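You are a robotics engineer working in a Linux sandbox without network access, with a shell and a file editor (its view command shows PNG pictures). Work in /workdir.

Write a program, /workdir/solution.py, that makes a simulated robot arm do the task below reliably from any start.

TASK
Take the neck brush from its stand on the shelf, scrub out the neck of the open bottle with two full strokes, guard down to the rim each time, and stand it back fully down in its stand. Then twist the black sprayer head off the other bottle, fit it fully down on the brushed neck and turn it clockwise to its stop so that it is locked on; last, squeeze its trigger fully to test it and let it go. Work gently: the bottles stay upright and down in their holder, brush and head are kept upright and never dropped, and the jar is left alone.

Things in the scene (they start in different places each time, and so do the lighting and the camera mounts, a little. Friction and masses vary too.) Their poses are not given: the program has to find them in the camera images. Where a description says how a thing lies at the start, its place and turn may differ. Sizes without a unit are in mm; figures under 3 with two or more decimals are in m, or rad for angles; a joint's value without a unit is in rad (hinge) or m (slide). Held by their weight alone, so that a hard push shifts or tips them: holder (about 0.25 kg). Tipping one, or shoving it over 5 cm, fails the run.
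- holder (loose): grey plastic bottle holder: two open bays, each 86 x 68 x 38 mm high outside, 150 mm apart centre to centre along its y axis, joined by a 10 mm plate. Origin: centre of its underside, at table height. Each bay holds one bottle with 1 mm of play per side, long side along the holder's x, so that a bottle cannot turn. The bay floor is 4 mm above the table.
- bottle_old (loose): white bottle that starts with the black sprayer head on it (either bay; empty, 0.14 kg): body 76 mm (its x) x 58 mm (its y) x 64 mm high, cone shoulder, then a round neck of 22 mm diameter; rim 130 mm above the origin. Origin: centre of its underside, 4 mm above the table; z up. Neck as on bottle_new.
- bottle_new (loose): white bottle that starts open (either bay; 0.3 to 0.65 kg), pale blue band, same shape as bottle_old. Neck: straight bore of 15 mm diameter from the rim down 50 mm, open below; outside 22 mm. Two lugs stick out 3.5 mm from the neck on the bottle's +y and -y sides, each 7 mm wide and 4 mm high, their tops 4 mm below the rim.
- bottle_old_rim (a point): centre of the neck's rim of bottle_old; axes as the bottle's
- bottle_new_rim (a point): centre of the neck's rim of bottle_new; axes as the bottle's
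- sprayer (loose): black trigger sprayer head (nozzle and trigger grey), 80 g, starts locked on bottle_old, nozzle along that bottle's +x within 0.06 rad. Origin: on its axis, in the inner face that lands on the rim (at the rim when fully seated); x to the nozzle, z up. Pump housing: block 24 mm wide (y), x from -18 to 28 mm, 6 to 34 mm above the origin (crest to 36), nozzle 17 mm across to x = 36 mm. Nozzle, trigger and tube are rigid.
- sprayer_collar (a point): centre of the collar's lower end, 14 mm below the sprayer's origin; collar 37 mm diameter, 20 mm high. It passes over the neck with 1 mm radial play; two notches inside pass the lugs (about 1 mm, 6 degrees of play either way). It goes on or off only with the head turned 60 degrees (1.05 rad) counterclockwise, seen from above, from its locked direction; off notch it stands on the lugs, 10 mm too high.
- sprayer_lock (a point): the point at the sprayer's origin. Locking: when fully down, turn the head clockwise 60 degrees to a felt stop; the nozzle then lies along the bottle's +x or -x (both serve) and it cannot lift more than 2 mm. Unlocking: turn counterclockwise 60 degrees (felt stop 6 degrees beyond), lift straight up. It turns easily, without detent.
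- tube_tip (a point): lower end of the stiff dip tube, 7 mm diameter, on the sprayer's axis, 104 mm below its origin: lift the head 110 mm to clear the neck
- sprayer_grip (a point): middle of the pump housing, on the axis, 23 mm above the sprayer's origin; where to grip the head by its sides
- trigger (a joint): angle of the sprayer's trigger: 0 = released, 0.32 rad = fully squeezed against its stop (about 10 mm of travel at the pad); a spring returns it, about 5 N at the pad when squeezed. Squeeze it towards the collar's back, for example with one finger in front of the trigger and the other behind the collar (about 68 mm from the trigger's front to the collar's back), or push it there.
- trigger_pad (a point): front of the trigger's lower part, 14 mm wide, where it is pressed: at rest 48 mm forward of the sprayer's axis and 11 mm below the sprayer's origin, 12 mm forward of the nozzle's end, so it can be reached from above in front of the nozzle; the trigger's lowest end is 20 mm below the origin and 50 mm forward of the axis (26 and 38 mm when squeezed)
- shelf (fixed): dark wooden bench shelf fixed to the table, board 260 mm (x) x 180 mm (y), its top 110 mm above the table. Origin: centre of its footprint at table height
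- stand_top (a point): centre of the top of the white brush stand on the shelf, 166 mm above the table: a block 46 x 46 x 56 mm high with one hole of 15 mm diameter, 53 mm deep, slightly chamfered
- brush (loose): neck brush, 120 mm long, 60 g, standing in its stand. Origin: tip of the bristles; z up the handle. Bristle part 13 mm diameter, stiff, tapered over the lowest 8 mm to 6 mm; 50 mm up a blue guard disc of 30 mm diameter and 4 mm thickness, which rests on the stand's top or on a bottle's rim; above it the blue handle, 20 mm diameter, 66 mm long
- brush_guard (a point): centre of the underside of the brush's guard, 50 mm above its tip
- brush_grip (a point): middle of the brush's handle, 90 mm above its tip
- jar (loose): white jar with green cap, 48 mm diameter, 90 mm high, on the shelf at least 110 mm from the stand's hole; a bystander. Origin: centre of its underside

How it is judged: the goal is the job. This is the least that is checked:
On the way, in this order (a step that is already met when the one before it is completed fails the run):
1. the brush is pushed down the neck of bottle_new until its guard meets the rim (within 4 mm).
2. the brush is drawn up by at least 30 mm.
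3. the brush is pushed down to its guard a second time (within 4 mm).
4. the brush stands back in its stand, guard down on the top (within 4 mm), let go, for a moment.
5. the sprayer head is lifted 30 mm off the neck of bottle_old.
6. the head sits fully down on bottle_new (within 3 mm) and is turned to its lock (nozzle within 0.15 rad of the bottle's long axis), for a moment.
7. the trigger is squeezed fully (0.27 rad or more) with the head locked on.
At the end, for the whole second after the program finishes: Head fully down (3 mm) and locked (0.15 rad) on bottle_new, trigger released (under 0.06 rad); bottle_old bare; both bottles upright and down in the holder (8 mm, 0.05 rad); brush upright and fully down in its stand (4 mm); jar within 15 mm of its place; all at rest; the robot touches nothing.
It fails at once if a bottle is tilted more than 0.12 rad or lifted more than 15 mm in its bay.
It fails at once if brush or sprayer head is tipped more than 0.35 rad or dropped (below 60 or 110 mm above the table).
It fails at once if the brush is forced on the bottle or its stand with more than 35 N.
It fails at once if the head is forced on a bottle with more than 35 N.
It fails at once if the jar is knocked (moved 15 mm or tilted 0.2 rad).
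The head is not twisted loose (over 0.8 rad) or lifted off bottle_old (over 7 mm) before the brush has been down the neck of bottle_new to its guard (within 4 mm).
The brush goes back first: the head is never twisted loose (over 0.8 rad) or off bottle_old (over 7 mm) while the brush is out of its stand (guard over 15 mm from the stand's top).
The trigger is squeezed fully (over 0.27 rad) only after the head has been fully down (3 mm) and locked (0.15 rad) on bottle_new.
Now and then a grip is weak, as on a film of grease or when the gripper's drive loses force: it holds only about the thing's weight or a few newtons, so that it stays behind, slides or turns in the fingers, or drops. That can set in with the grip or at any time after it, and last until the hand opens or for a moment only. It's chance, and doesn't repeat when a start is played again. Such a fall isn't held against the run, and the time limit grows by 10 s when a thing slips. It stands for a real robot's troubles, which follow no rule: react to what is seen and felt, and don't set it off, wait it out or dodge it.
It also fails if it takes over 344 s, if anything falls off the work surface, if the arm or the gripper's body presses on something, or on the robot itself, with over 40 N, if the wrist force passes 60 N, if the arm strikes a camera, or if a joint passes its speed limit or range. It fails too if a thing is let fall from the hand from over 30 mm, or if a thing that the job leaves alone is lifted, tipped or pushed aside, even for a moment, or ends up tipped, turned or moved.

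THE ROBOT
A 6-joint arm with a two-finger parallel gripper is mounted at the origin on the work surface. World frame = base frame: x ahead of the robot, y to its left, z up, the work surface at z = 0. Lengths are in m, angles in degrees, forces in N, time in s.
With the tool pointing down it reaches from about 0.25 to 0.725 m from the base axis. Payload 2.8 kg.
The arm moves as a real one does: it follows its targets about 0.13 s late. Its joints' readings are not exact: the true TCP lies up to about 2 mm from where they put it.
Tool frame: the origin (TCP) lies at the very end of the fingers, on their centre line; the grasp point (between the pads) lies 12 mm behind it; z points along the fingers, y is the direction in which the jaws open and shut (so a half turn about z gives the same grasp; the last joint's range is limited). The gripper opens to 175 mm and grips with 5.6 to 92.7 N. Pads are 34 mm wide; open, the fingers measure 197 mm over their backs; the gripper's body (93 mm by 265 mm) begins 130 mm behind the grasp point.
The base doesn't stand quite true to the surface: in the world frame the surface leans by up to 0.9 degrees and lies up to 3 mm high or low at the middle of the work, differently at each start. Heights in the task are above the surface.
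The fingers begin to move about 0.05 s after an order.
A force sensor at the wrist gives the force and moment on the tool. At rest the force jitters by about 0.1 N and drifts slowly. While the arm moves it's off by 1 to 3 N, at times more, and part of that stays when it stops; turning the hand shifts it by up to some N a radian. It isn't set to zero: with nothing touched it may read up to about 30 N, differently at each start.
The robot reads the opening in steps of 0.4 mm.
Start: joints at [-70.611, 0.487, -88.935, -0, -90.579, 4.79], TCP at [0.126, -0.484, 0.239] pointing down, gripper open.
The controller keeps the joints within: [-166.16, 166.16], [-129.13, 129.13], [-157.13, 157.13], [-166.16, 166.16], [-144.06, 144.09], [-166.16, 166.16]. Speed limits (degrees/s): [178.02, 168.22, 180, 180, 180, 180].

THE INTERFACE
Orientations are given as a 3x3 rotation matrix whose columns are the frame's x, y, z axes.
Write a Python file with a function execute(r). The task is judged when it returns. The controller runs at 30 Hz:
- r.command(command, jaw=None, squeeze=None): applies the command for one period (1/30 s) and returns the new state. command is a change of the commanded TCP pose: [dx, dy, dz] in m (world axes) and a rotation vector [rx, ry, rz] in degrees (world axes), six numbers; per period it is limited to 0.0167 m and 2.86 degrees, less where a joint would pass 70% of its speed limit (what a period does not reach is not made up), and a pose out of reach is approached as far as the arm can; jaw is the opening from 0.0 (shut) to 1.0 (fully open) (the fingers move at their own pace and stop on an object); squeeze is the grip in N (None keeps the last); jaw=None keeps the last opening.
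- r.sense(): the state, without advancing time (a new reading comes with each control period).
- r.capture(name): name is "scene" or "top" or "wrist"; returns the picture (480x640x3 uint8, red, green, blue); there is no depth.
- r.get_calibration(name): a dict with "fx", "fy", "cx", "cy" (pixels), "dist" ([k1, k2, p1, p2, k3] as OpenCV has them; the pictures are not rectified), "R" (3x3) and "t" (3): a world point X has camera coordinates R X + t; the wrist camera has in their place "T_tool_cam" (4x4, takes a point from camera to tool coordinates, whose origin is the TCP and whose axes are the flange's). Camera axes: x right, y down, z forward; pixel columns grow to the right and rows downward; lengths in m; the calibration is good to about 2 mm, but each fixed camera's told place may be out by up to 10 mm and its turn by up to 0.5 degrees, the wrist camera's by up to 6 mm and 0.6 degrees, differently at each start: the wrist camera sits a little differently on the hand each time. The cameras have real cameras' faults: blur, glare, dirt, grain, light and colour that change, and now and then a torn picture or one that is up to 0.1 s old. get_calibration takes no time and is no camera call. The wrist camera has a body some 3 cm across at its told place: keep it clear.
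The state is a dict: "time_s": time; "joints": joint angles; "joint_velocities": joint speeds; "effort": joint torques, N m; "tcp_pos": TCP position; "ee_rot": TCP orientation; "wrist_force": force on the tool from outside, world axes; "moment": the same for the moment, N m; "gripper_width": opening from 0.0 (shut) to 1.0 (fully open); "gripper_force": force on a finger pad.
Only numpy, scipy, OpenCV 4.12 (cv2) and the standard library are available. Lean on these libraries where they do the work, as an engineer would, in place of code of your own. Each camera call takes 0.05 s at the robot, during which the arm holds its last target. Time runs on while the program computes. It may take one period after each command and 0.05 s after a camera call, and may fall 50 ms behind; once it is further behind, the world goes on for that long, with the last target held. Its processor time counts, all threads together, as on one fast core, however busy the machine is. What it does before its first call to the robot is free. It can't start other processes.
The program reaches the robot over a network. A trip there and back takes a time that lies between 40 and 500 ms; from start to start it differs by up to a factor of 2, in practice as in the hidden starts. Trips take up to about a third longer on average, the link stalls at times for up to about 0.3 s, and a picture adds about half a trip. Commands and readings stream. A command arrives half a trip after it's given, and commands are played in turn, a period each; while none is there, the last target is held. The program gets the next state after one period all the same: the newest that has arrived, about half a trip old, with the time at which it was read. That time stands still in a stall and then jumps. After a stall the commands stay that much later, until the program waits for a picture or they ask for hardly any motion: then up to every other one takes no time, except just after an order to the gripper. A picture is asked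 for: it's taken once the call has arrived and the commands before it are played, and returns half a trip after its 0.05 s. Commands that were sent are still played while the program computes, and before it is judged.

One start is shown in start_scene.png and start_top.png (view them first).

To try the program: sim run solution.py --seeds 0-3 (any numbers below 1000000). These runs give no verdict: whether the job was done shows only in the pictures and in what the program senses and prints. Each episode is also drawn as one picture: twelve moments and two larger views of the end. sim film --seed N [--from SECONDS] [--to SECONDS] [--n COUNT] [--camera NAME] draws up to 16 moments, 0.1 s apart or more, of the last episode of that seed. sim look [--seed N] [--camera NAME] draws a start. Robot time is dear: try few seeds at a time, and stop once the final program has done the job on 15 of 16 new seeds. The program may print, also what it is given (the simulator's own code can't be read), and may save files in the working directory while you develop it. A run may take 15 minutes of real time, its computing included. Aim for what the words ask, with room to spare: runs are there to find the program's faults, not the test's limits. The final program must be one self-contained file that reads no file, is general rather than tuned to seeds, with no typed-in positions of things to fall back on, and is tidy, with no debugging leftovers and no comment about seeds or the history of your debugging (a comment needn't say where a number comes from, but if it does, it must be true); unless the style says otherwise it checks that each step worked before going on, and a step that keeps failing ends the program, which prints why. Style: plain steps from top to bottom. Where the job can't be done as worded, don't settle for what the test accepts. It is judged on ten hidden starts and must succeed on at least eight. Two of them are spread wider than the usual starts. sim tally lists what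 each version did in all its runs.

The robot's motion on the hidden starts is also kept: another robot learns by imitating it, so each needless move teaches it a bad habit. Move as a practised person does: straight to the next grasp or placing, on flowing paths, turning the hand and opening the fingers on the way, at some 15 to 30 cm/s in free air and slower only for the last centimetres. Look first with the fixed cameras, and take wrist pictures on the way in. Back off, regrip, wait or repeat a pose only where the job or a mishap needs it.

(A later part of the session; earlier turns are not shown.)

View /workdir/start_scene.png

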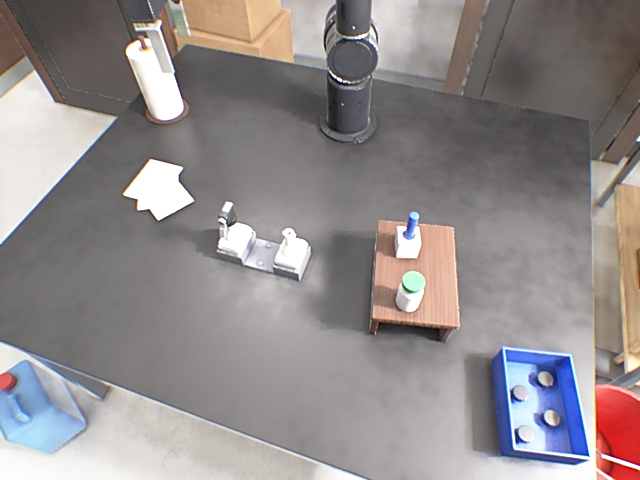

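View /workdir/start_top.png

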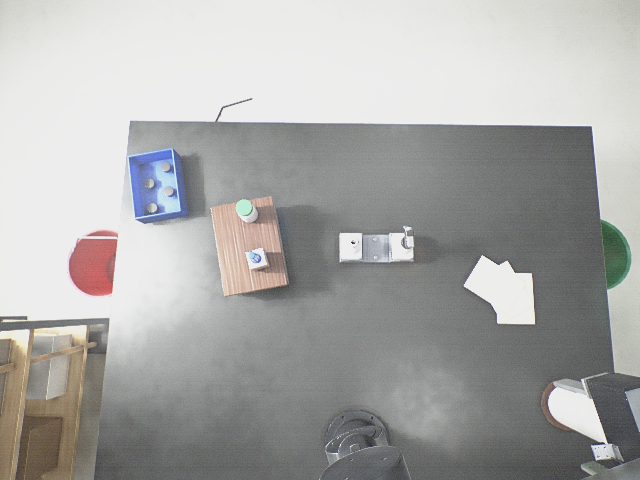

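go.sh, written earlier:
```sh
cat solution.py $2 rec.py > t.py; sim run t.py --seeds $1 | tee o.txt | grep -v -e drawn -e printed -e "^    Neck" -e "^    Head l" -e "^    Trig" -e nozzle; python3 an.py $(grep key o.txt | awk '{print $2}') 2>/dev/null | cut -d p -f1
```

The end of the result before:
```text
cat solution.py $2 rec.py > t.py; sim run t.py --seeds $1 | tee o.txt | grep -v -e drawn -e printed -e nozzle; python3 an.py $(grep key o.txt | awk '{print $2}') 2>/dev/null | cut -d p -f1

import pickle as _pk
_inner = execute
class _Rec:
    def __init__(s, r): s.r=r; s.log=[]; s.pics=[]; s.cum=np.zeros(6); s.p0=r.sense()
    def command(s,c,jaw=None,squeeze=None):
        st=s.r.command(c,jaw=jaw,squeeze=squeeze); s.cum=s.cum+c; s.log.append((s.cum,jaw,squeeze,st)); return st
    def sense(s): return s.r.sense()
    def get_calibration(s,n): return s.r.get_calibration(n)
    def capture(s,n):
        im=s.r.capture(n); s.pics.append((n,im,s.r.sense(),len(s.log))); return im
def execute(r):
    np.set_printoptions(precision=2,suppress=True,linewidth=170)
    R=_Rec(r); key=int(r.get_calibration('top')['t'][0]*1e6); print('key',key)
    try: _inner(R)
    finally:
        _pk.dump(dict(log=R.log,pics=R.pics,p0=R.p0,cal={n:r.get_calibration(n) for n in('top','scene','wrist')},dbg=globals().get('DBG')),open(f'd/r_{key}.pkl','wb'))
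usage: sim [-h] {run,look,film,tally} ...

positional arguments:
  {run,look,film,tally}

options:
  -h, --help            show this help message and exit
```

```bash
cd /workdir && bash go.sh 140-141; cat o.txt; cat plot.py; cat an.py
```

```text
seed 140: ran (70.04 s, 0.49 s of it while the program computed)
  peaks (forces smoothed over 0.04 s; joint_speed as a share of its limit): {'wrist_N': 13.85, 'joint_speed': 0.38}
    key 80369
    Looking for the brush again: it gave way in the fingers.
    Neck scrubbed twice; brush back in its stand.
    The grip faltered; gripping again.
    Head locked on the brushed neck.
    Trigger squeezed to its stop and let go.
seed 141: ran (57.18 s, 0.36 s of it while the program computed)
  peaks (forces smoothed over 0.04 s; joint_speed as a share of its limit): {'wrist_N': 18.49, 'joint_speed': 0.38}
    key 114868
    Neck scrubbed twice; brush back in its stand.
    The head did not stop at its seat; feeling where it is.
    Head locked on the brushed neck.
    Trigger squeezed to its stop and let go.
2 run
80369 collar [-0.1  0.3  0.3] 
114868 collar [-1.5  1.3  9.7] 
seed 140: ran (70.04 s, 0.49 s of it while the program computed)
  peaks (forces smoothed over 0.04 s; joint_speed as a share of its limit): {'wrist_N': 13.85, 'joint_speed': 0.38}
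  printed:
    key 80369
    Looking for the brush again: it gave way in the fingers.
    Neck scrubbed twice; brush back in its stand.
    The grip faltered; gripping again.
    Head locked on the brushed neck.
    Trigger squeezed to its stop and let go.
seed 141: ran (57.18 s, 0.36 s of it while the program computed)
  peaks (forces smoothed over 0.04 s; joint_speed as a share of its limit): {'wrist_N': 18.49, 'joint_speed': 0.38}
  printed:
    key 114868
    Neck scrubbed twice; brush back in its stand.
    The head did not stop at its seat; feeling where it is.
    Head locked on the brushed neck.
    Trigger squeezed to its stop and let go.
seed 140 drawn, picture: /workdir/pics/film_105_140.png
seed 141 drawn, picture: /workdir/pics/film_105_141.png
2 run
import pickle,sys,cv2,numpy as np
D=pickle.load(open(f'd/r_{sys.argv[1]}.pkl','rb'))
L=D['log'];t=np.array([l[3]['time_s'] for l in L])
a,b=(float(sys.argv[2]),float(sys.argv[3])) if len(sys.argv)>3 else (0,1e9)
g=lambda k:np.array([l[3][k] for l in L])
P=g('tcp_pos');R=g('ee_rot');F=g('wrist_force');M=g('moment');C=np.array([l[0] for l in L])[:,:3]+D['p0']['tcp_pos']
yaw=np.unwrap(np.arctan2(R[:,1,0],R[:,0,0]))
m=(t>=a)&(t<=b);i0=np.argmax(m)
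rows=[('z',[P[:,2]*1000,C[:,2]*1000]),('xy err',list(np.clip((P-C)[:,:2]*1000,-2,2).T)),('yaw',[np.degrees(yaw)]),('Fxyz',list((F-F[i0]).T)),('Mz',[M[:,2]]),('w',[g('gripper_width')*175]),('gf',[g('gripper_force')])]
W,H=1800,190;im=np.full((H*len(rows)+20,W+80,3),255,'u1');T=t[m];X=lambda x:70+(x-T[0])/(T[-1]-T[0])*W
for k in range(int(T[0])+1,int(T[-1])+1):
    cv2.line(im,(int(X(k)),0),(int(X(k)),H*len(rows)),(225,225,225))
    if T[-1]-T[0]<45 or k%5==0: cv2.putText(im,str(k),(int(X(k))-8,H*len(rows)+15),0,.45,(0,0,0))
for r,(n,ys) in enumerate(rows):
    lo=min(y[m].min() for y in ys);hi=max(y[m].max() for y in ys)+1e-6;Y=lambda y:r*H+10+(hi-y)/(hi-lo)*(H-20)
    for v in np.linspace(lo,hi,5): cv2.line(im,(70,int(Y(v))),(W+70,int(Y(v))),(215,215,215)); cv2.putText(im,f'{v:.4g}',(2,int(Y(v))+4),0,.42,(0,0,0))
    cv2.putText(im,n,(80,r*H+25),0,.6,(0,0,0))
    for y,c in zip(ys,[(0,0,220),(0,150,0),(220,0,0)]): cv2.polylines(im,[np.c_[X(T),Y(y[m])].astype('i4')],False,c,1,cv2.LINE_AA)
cv2.imwrite(sys.argv[4] if len(sys.argv)>4 else 'm1.png',im)
import pickle,sys,glob,numpy as np,os
np.set_printoptions(precision=1,suppress=True,linewidth=170)
for k in sys.argv[1:]:
    D=pickle.load(open(f'd/r_{k}.pkl','rb'));L=D['log'];g=lambda k:np.array([l[3][k] for l in L])
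    P,F,W,t,gf,R=g('tcp_pos'),g('wrist_force'),g('gripper_width')*175,g('time_s'),g('gripper_force'),g('ee_rot');C=np.array([l[0] for l in L])[:,:3]+D['p0']['tcp_pos']
    vz=np.gradient(P[:,2]); out=[]
    hd=(abs(W-24)<1)&(gf>5); last=P[hd][-1]; near=np.linalg.norm(P[:,:2]-last[:2],axis=1)<.004; h=(P[:,2]-last[2])*1000
    a=hd&near&(h>15)&(h<40); i=np.argmax(hd&near&(h<2.5)); b=hd&near&(h<8)&(np.arange(len(h))<i)
    print(k,'collar',(F[b].mean(0)-F[a].mean(0)),'picerr',*[(p[2]['tcp_pos']-C[p[3]-1])*1000 for p in D['pics'] if p[0]=='wrist'])
```

```bash
cd /workdir && python3 plot.py 80369 5 45 m1.png; python3 plot.py 114868 25 50 m2.png
```

View /workdir/m1.png

View /workdir/m2.png

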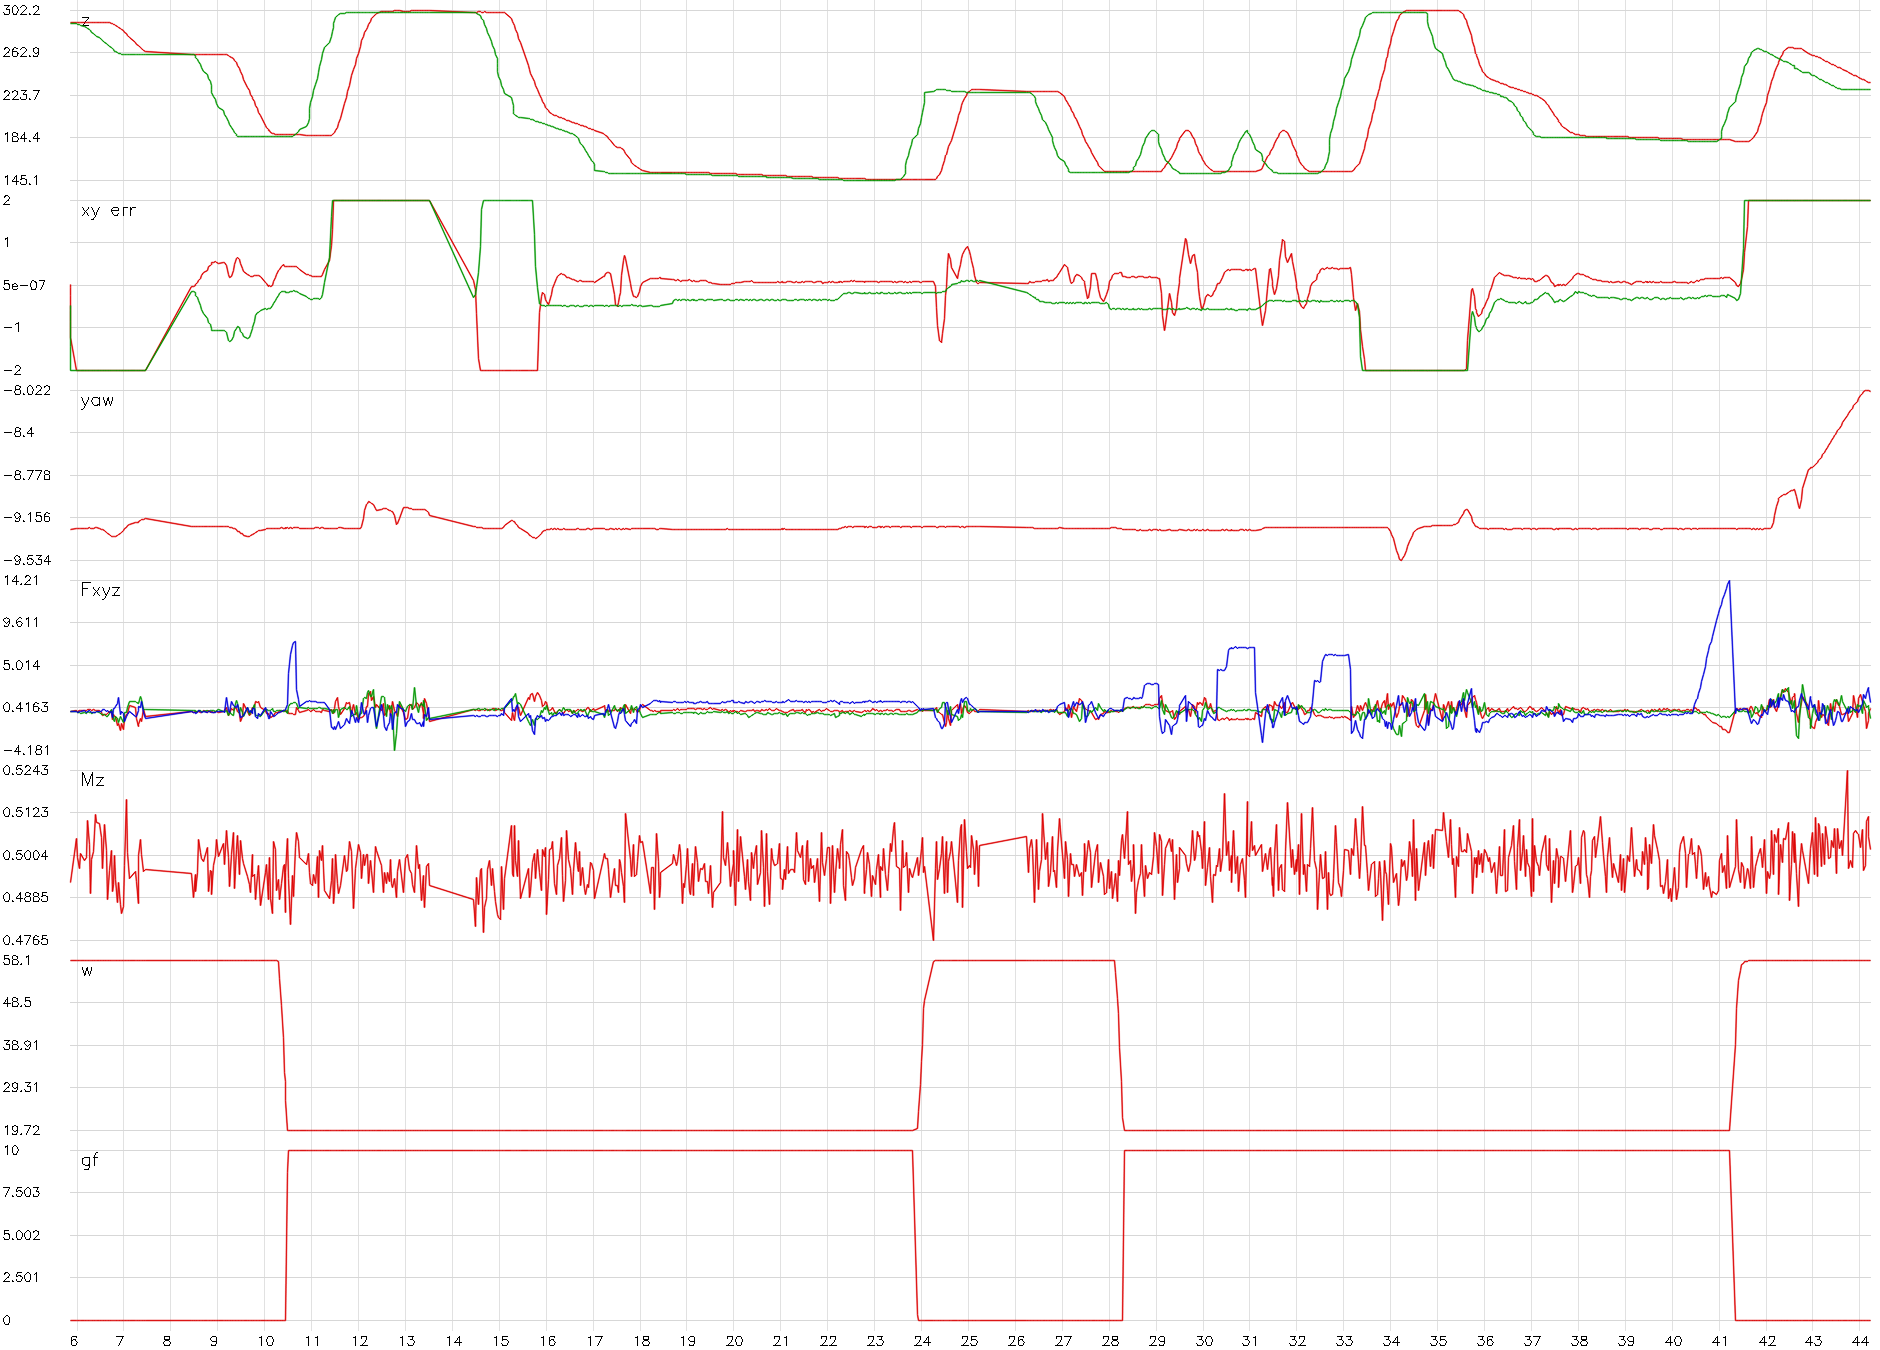

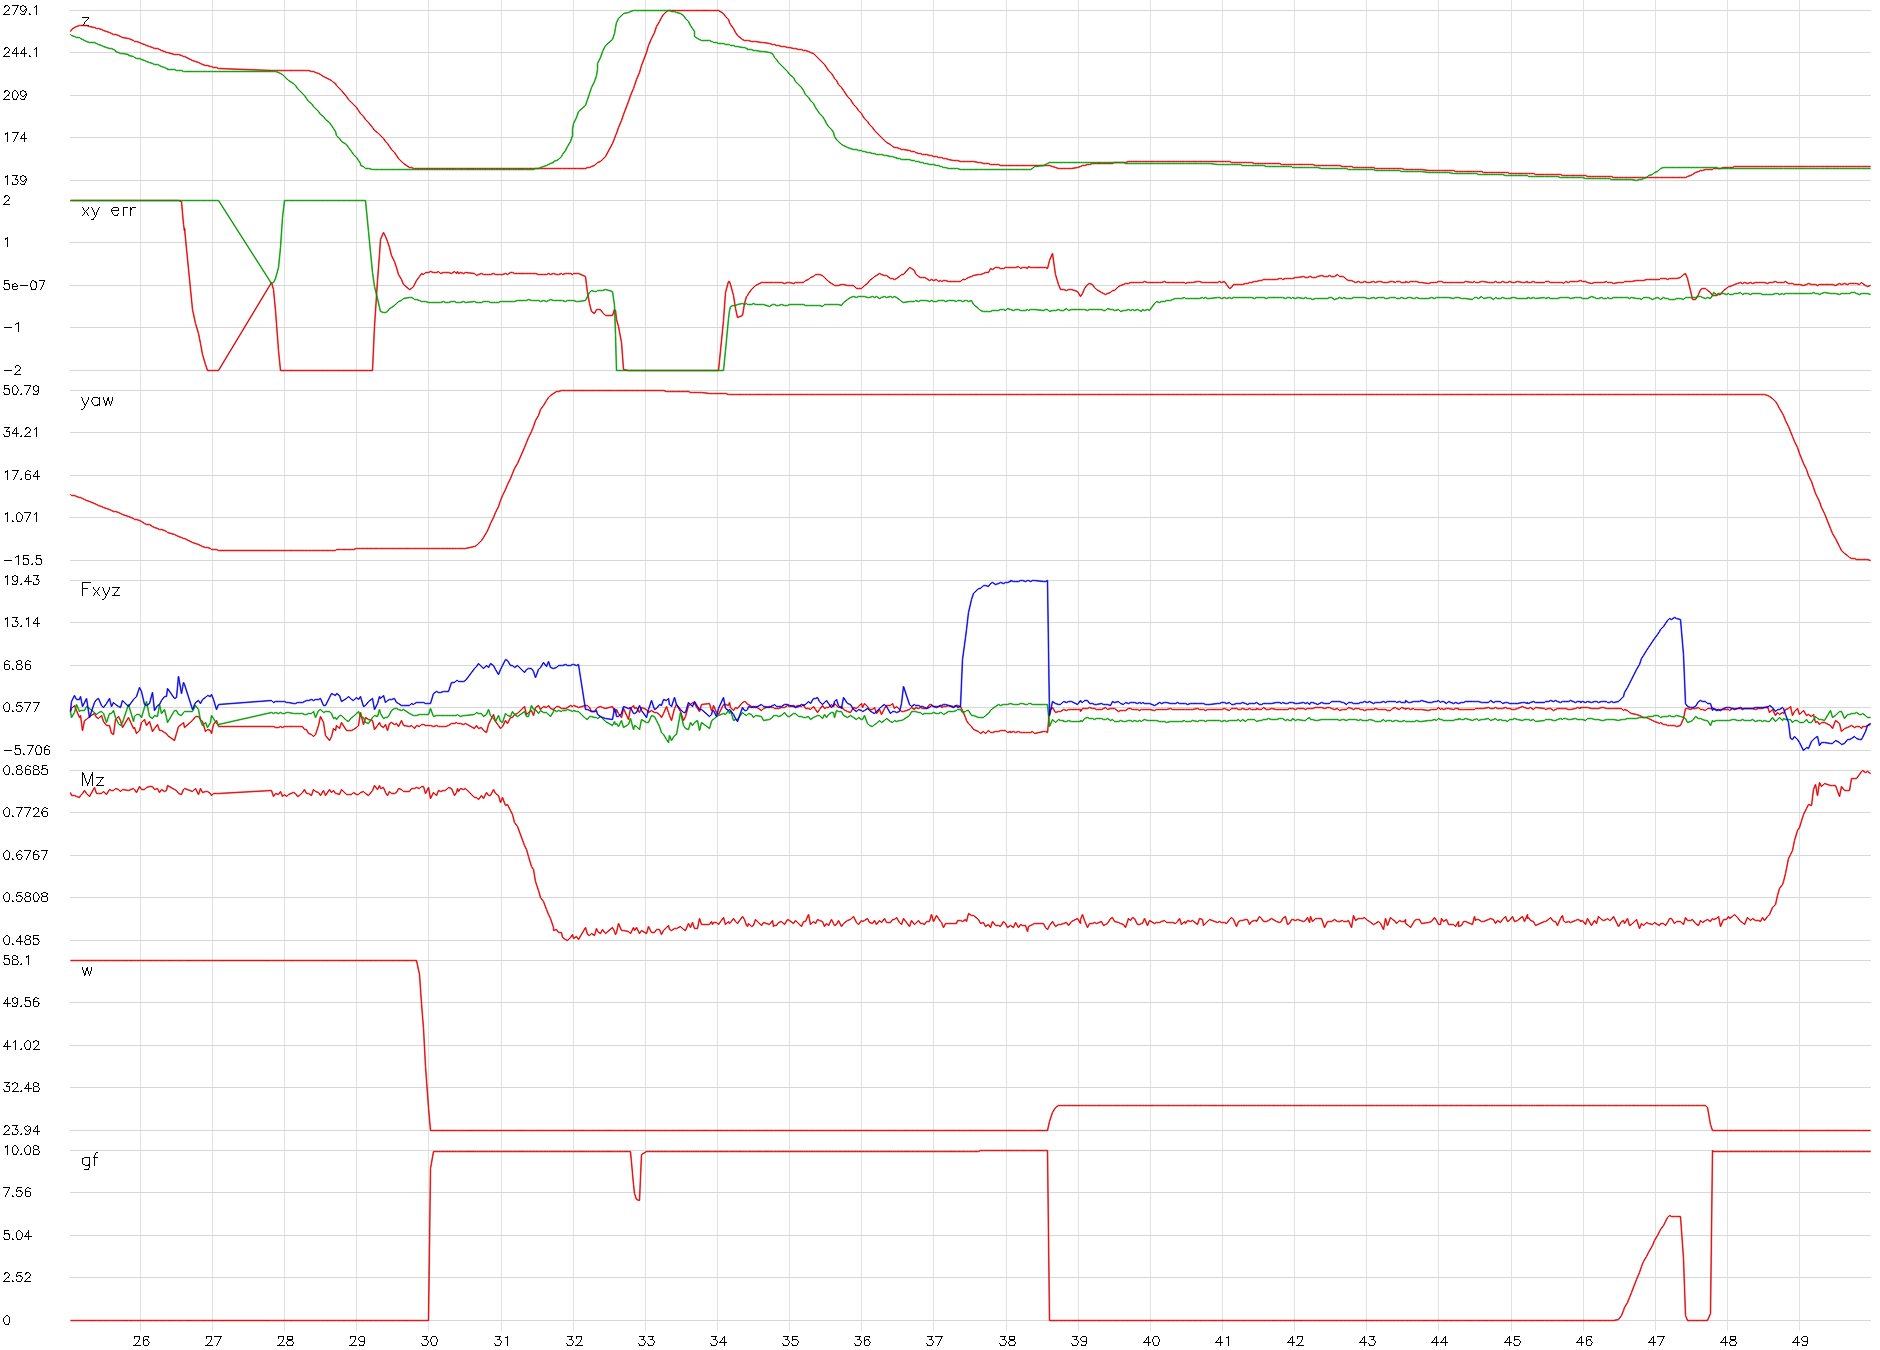

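```bash
cd /workdir && md5sum solution.py && sim run solution.py --seeds 200-207 | tee f1.txt
```

```text
accc9eaf131dde4606ef15db07e75e2e  solution.py
seed 200: ran (138.53 s, 0.72 s of it while the program computed)
  peaks (forces smoothed over 0.04 s; joint_speed as a share of its limit): {'wrist_N': 15.52, 'joint_speed': 0.38}
  printed:
    Neck scrubbed twice; brush back in its stand.
    Looking for the head again: it turned without meeting its stop.
    Looking for the head again: it turned without meeting its stop.
    Looking for the head again: it turned without meeting its stop.
    Looking for the head again: it turned without meeting its stop.
    Looking for the head again: it turned without meeting its stop.
    Stopped: the head keeps slipping.
seed 201: ran (47.76 s, 0.29 s of it while the program computed)
  peaks (forces smoothed over 0.04 s; joint_speed as a share of its limit): {'wrist_N': 13.92, 'joint_speed': 0.38}
  printed:
    Neck scrubbed twice; brush back in its stand.
    The grip faltered; gripping again.
    Head locked on the brushed neck.
    Trigger squeezed to its stop and let go.
seed 202: ran (49.68 s, 0.31 s of it while the program computed)
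  peaks (forces smoothed over 0.04 s; joint_speed as a share of its limit): {'wrist_N': 10.51, 'joint_speed': 0.38}
  printed:
    Neck scrubbed twice; brush back in its stand.
    Head locked on the brushed neck.
    Trigger squeezed to its stop and let go.
seed 203: ran (46.38 s, 0.31 s of it while the program computed)
  peaks (forces smoothed over 0.04 s; joint_speed as a share of its limit): {'wrist_N': 23.45, 'joint_speed': 0.38}
  printed:
    Neck scrubbed twice; brush back in its stand.
    Head locked on the brushed neck.
    Trigger squeezed to its stop and let go.
seed 204: ran (52.49 s, 0.28 s of it while the program computed)
  peaks (forces smoothed over 0.04 s; joint_speed as a share of its limit): {'wrist_N': 20.93, 'joint_speed': 0.38}
  printed:
    Neck scrubbed twice; brush back in its stand.
    The grip faltered; gripping again.
    Head locked on the brushed neck.
    Trigger squeezed to its stop and let go.
seed 205: ran (52.46 s, 0.29 s of it while the program computed)
  peaks (forces smoothed over 0.04 s; joint_speed as a share of its limit): {'wrist_N': 18.51, 'joint_speed': 0.38}
  printed:
    Neck scrubbed twice; brush back in its stand.
    Head locked on the brushed neck.
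    Trigger squeezed to its stop and let go.
seed 206: ran (61.84 s, 0.36 s of it while the program computed)
  peaks (forces smoothed over 0.04 s; joint_speed as a share of its limit): {'wrist_N': 14.27, 'joint_speed': 0.38}
  printed:
    Looking for the brush again: it gave way in the fingers.
    Neck scrubbed twice; brush back in its stand.
    Head locked on the brushed neck.
    Trigger squeezed to its stop and let go.
seed 207: ran (45.11 s, 0.28 s of it while the program computed)
  peaks (forces smoothed over 0.04 s; joint_speed as a share of its limit): {'wrist_N': 9.59, 'joint_speed': 0.38}
  printed:
    Neck scrubbed twice; brush back in its stand.
    Head locked on the brushed neck.
    Trigger squeezed to its stop and let go.
seed 200 drawn, picture: /workdir/pics/film_113_200.png
seed 201 drawn, picture: /workdir/pics/film_113_201.png
seed 202 drawn, picture: /workdir/pics/film_113_202.png
seed 203 drawn, picture: /workdir/pics/film_113_203.png
seed 204 drawn, picture: /workdir/pics/film_113_204.png
seed 205 drawn, picture: /workdir/pics/film_113_205.png
seed 206 drawn, picture: /workdir/pics/film_113_206.png
seed 207 drawn, picture: /workdir/pics/film_113_207.png
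8 run
```

View /workdir/pics/film_113_200.png

```bash
cd /workdir && bash go.sh 200; K=$(grep key o.txt | awk '{print $2}'); python3 plot.py $K 25 75 m1.png
```

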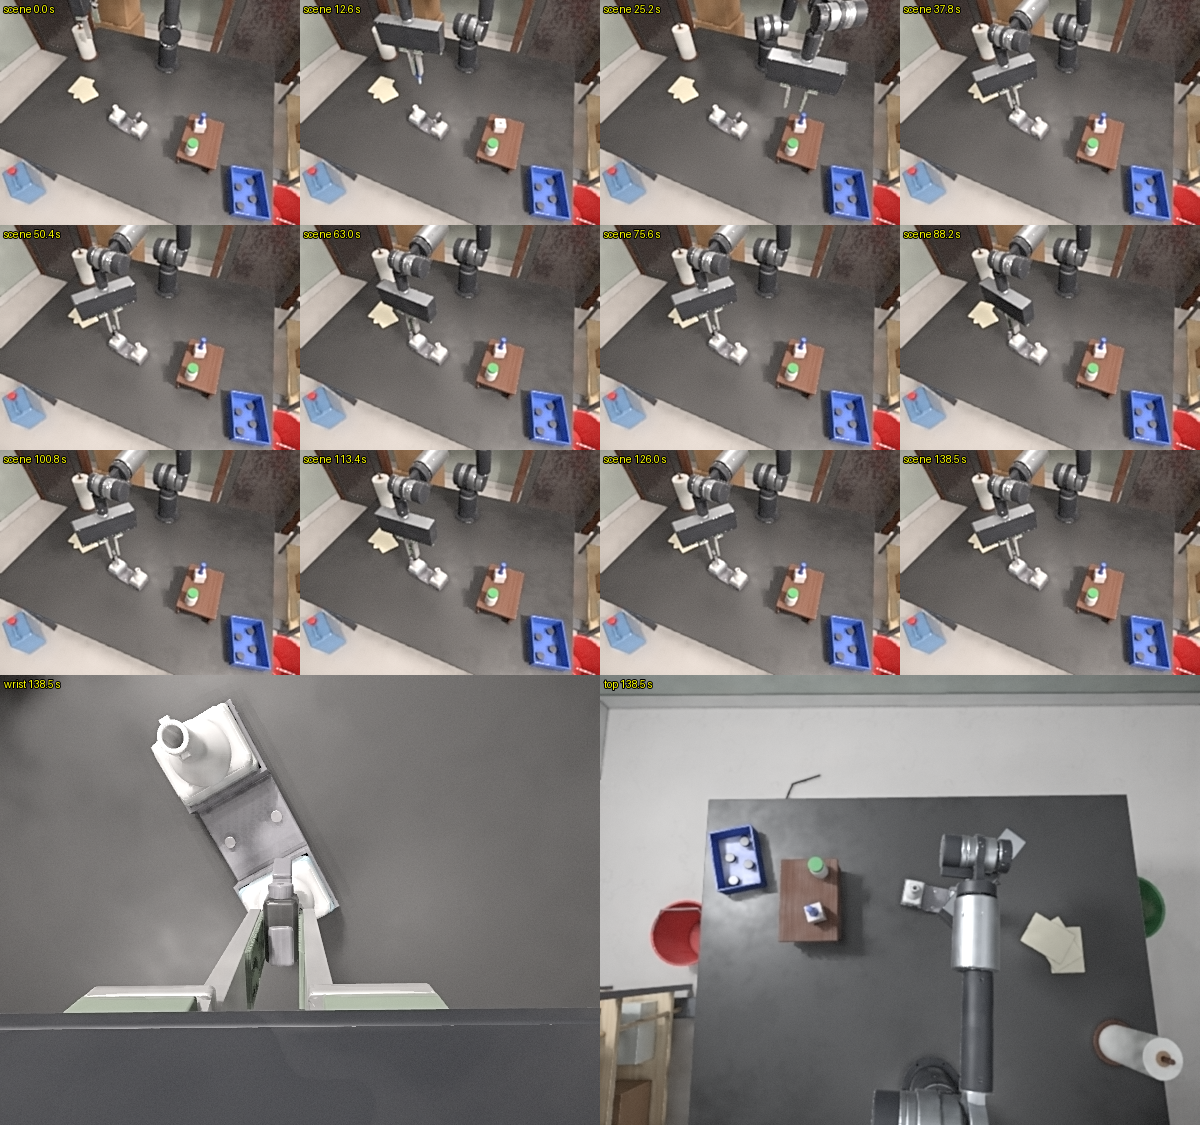

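```text
seed 200: ran (54.86 s, 0.27 s of it while the program computed)
  peaks (forces smoothed over 0.04 s; joint_speed as a share of its limit): {'wrist_N': 20.34, 'joint_speed': 0.38}
    key 89609
    The grip faltered; gripping again.
    Neck scrubbed twice; brush back in its stand.
    Head locked on the brushed neck.
    Trigger squeezed to its stop and let go.
1 run
89609 collar [0.3 1.  0.1]
```

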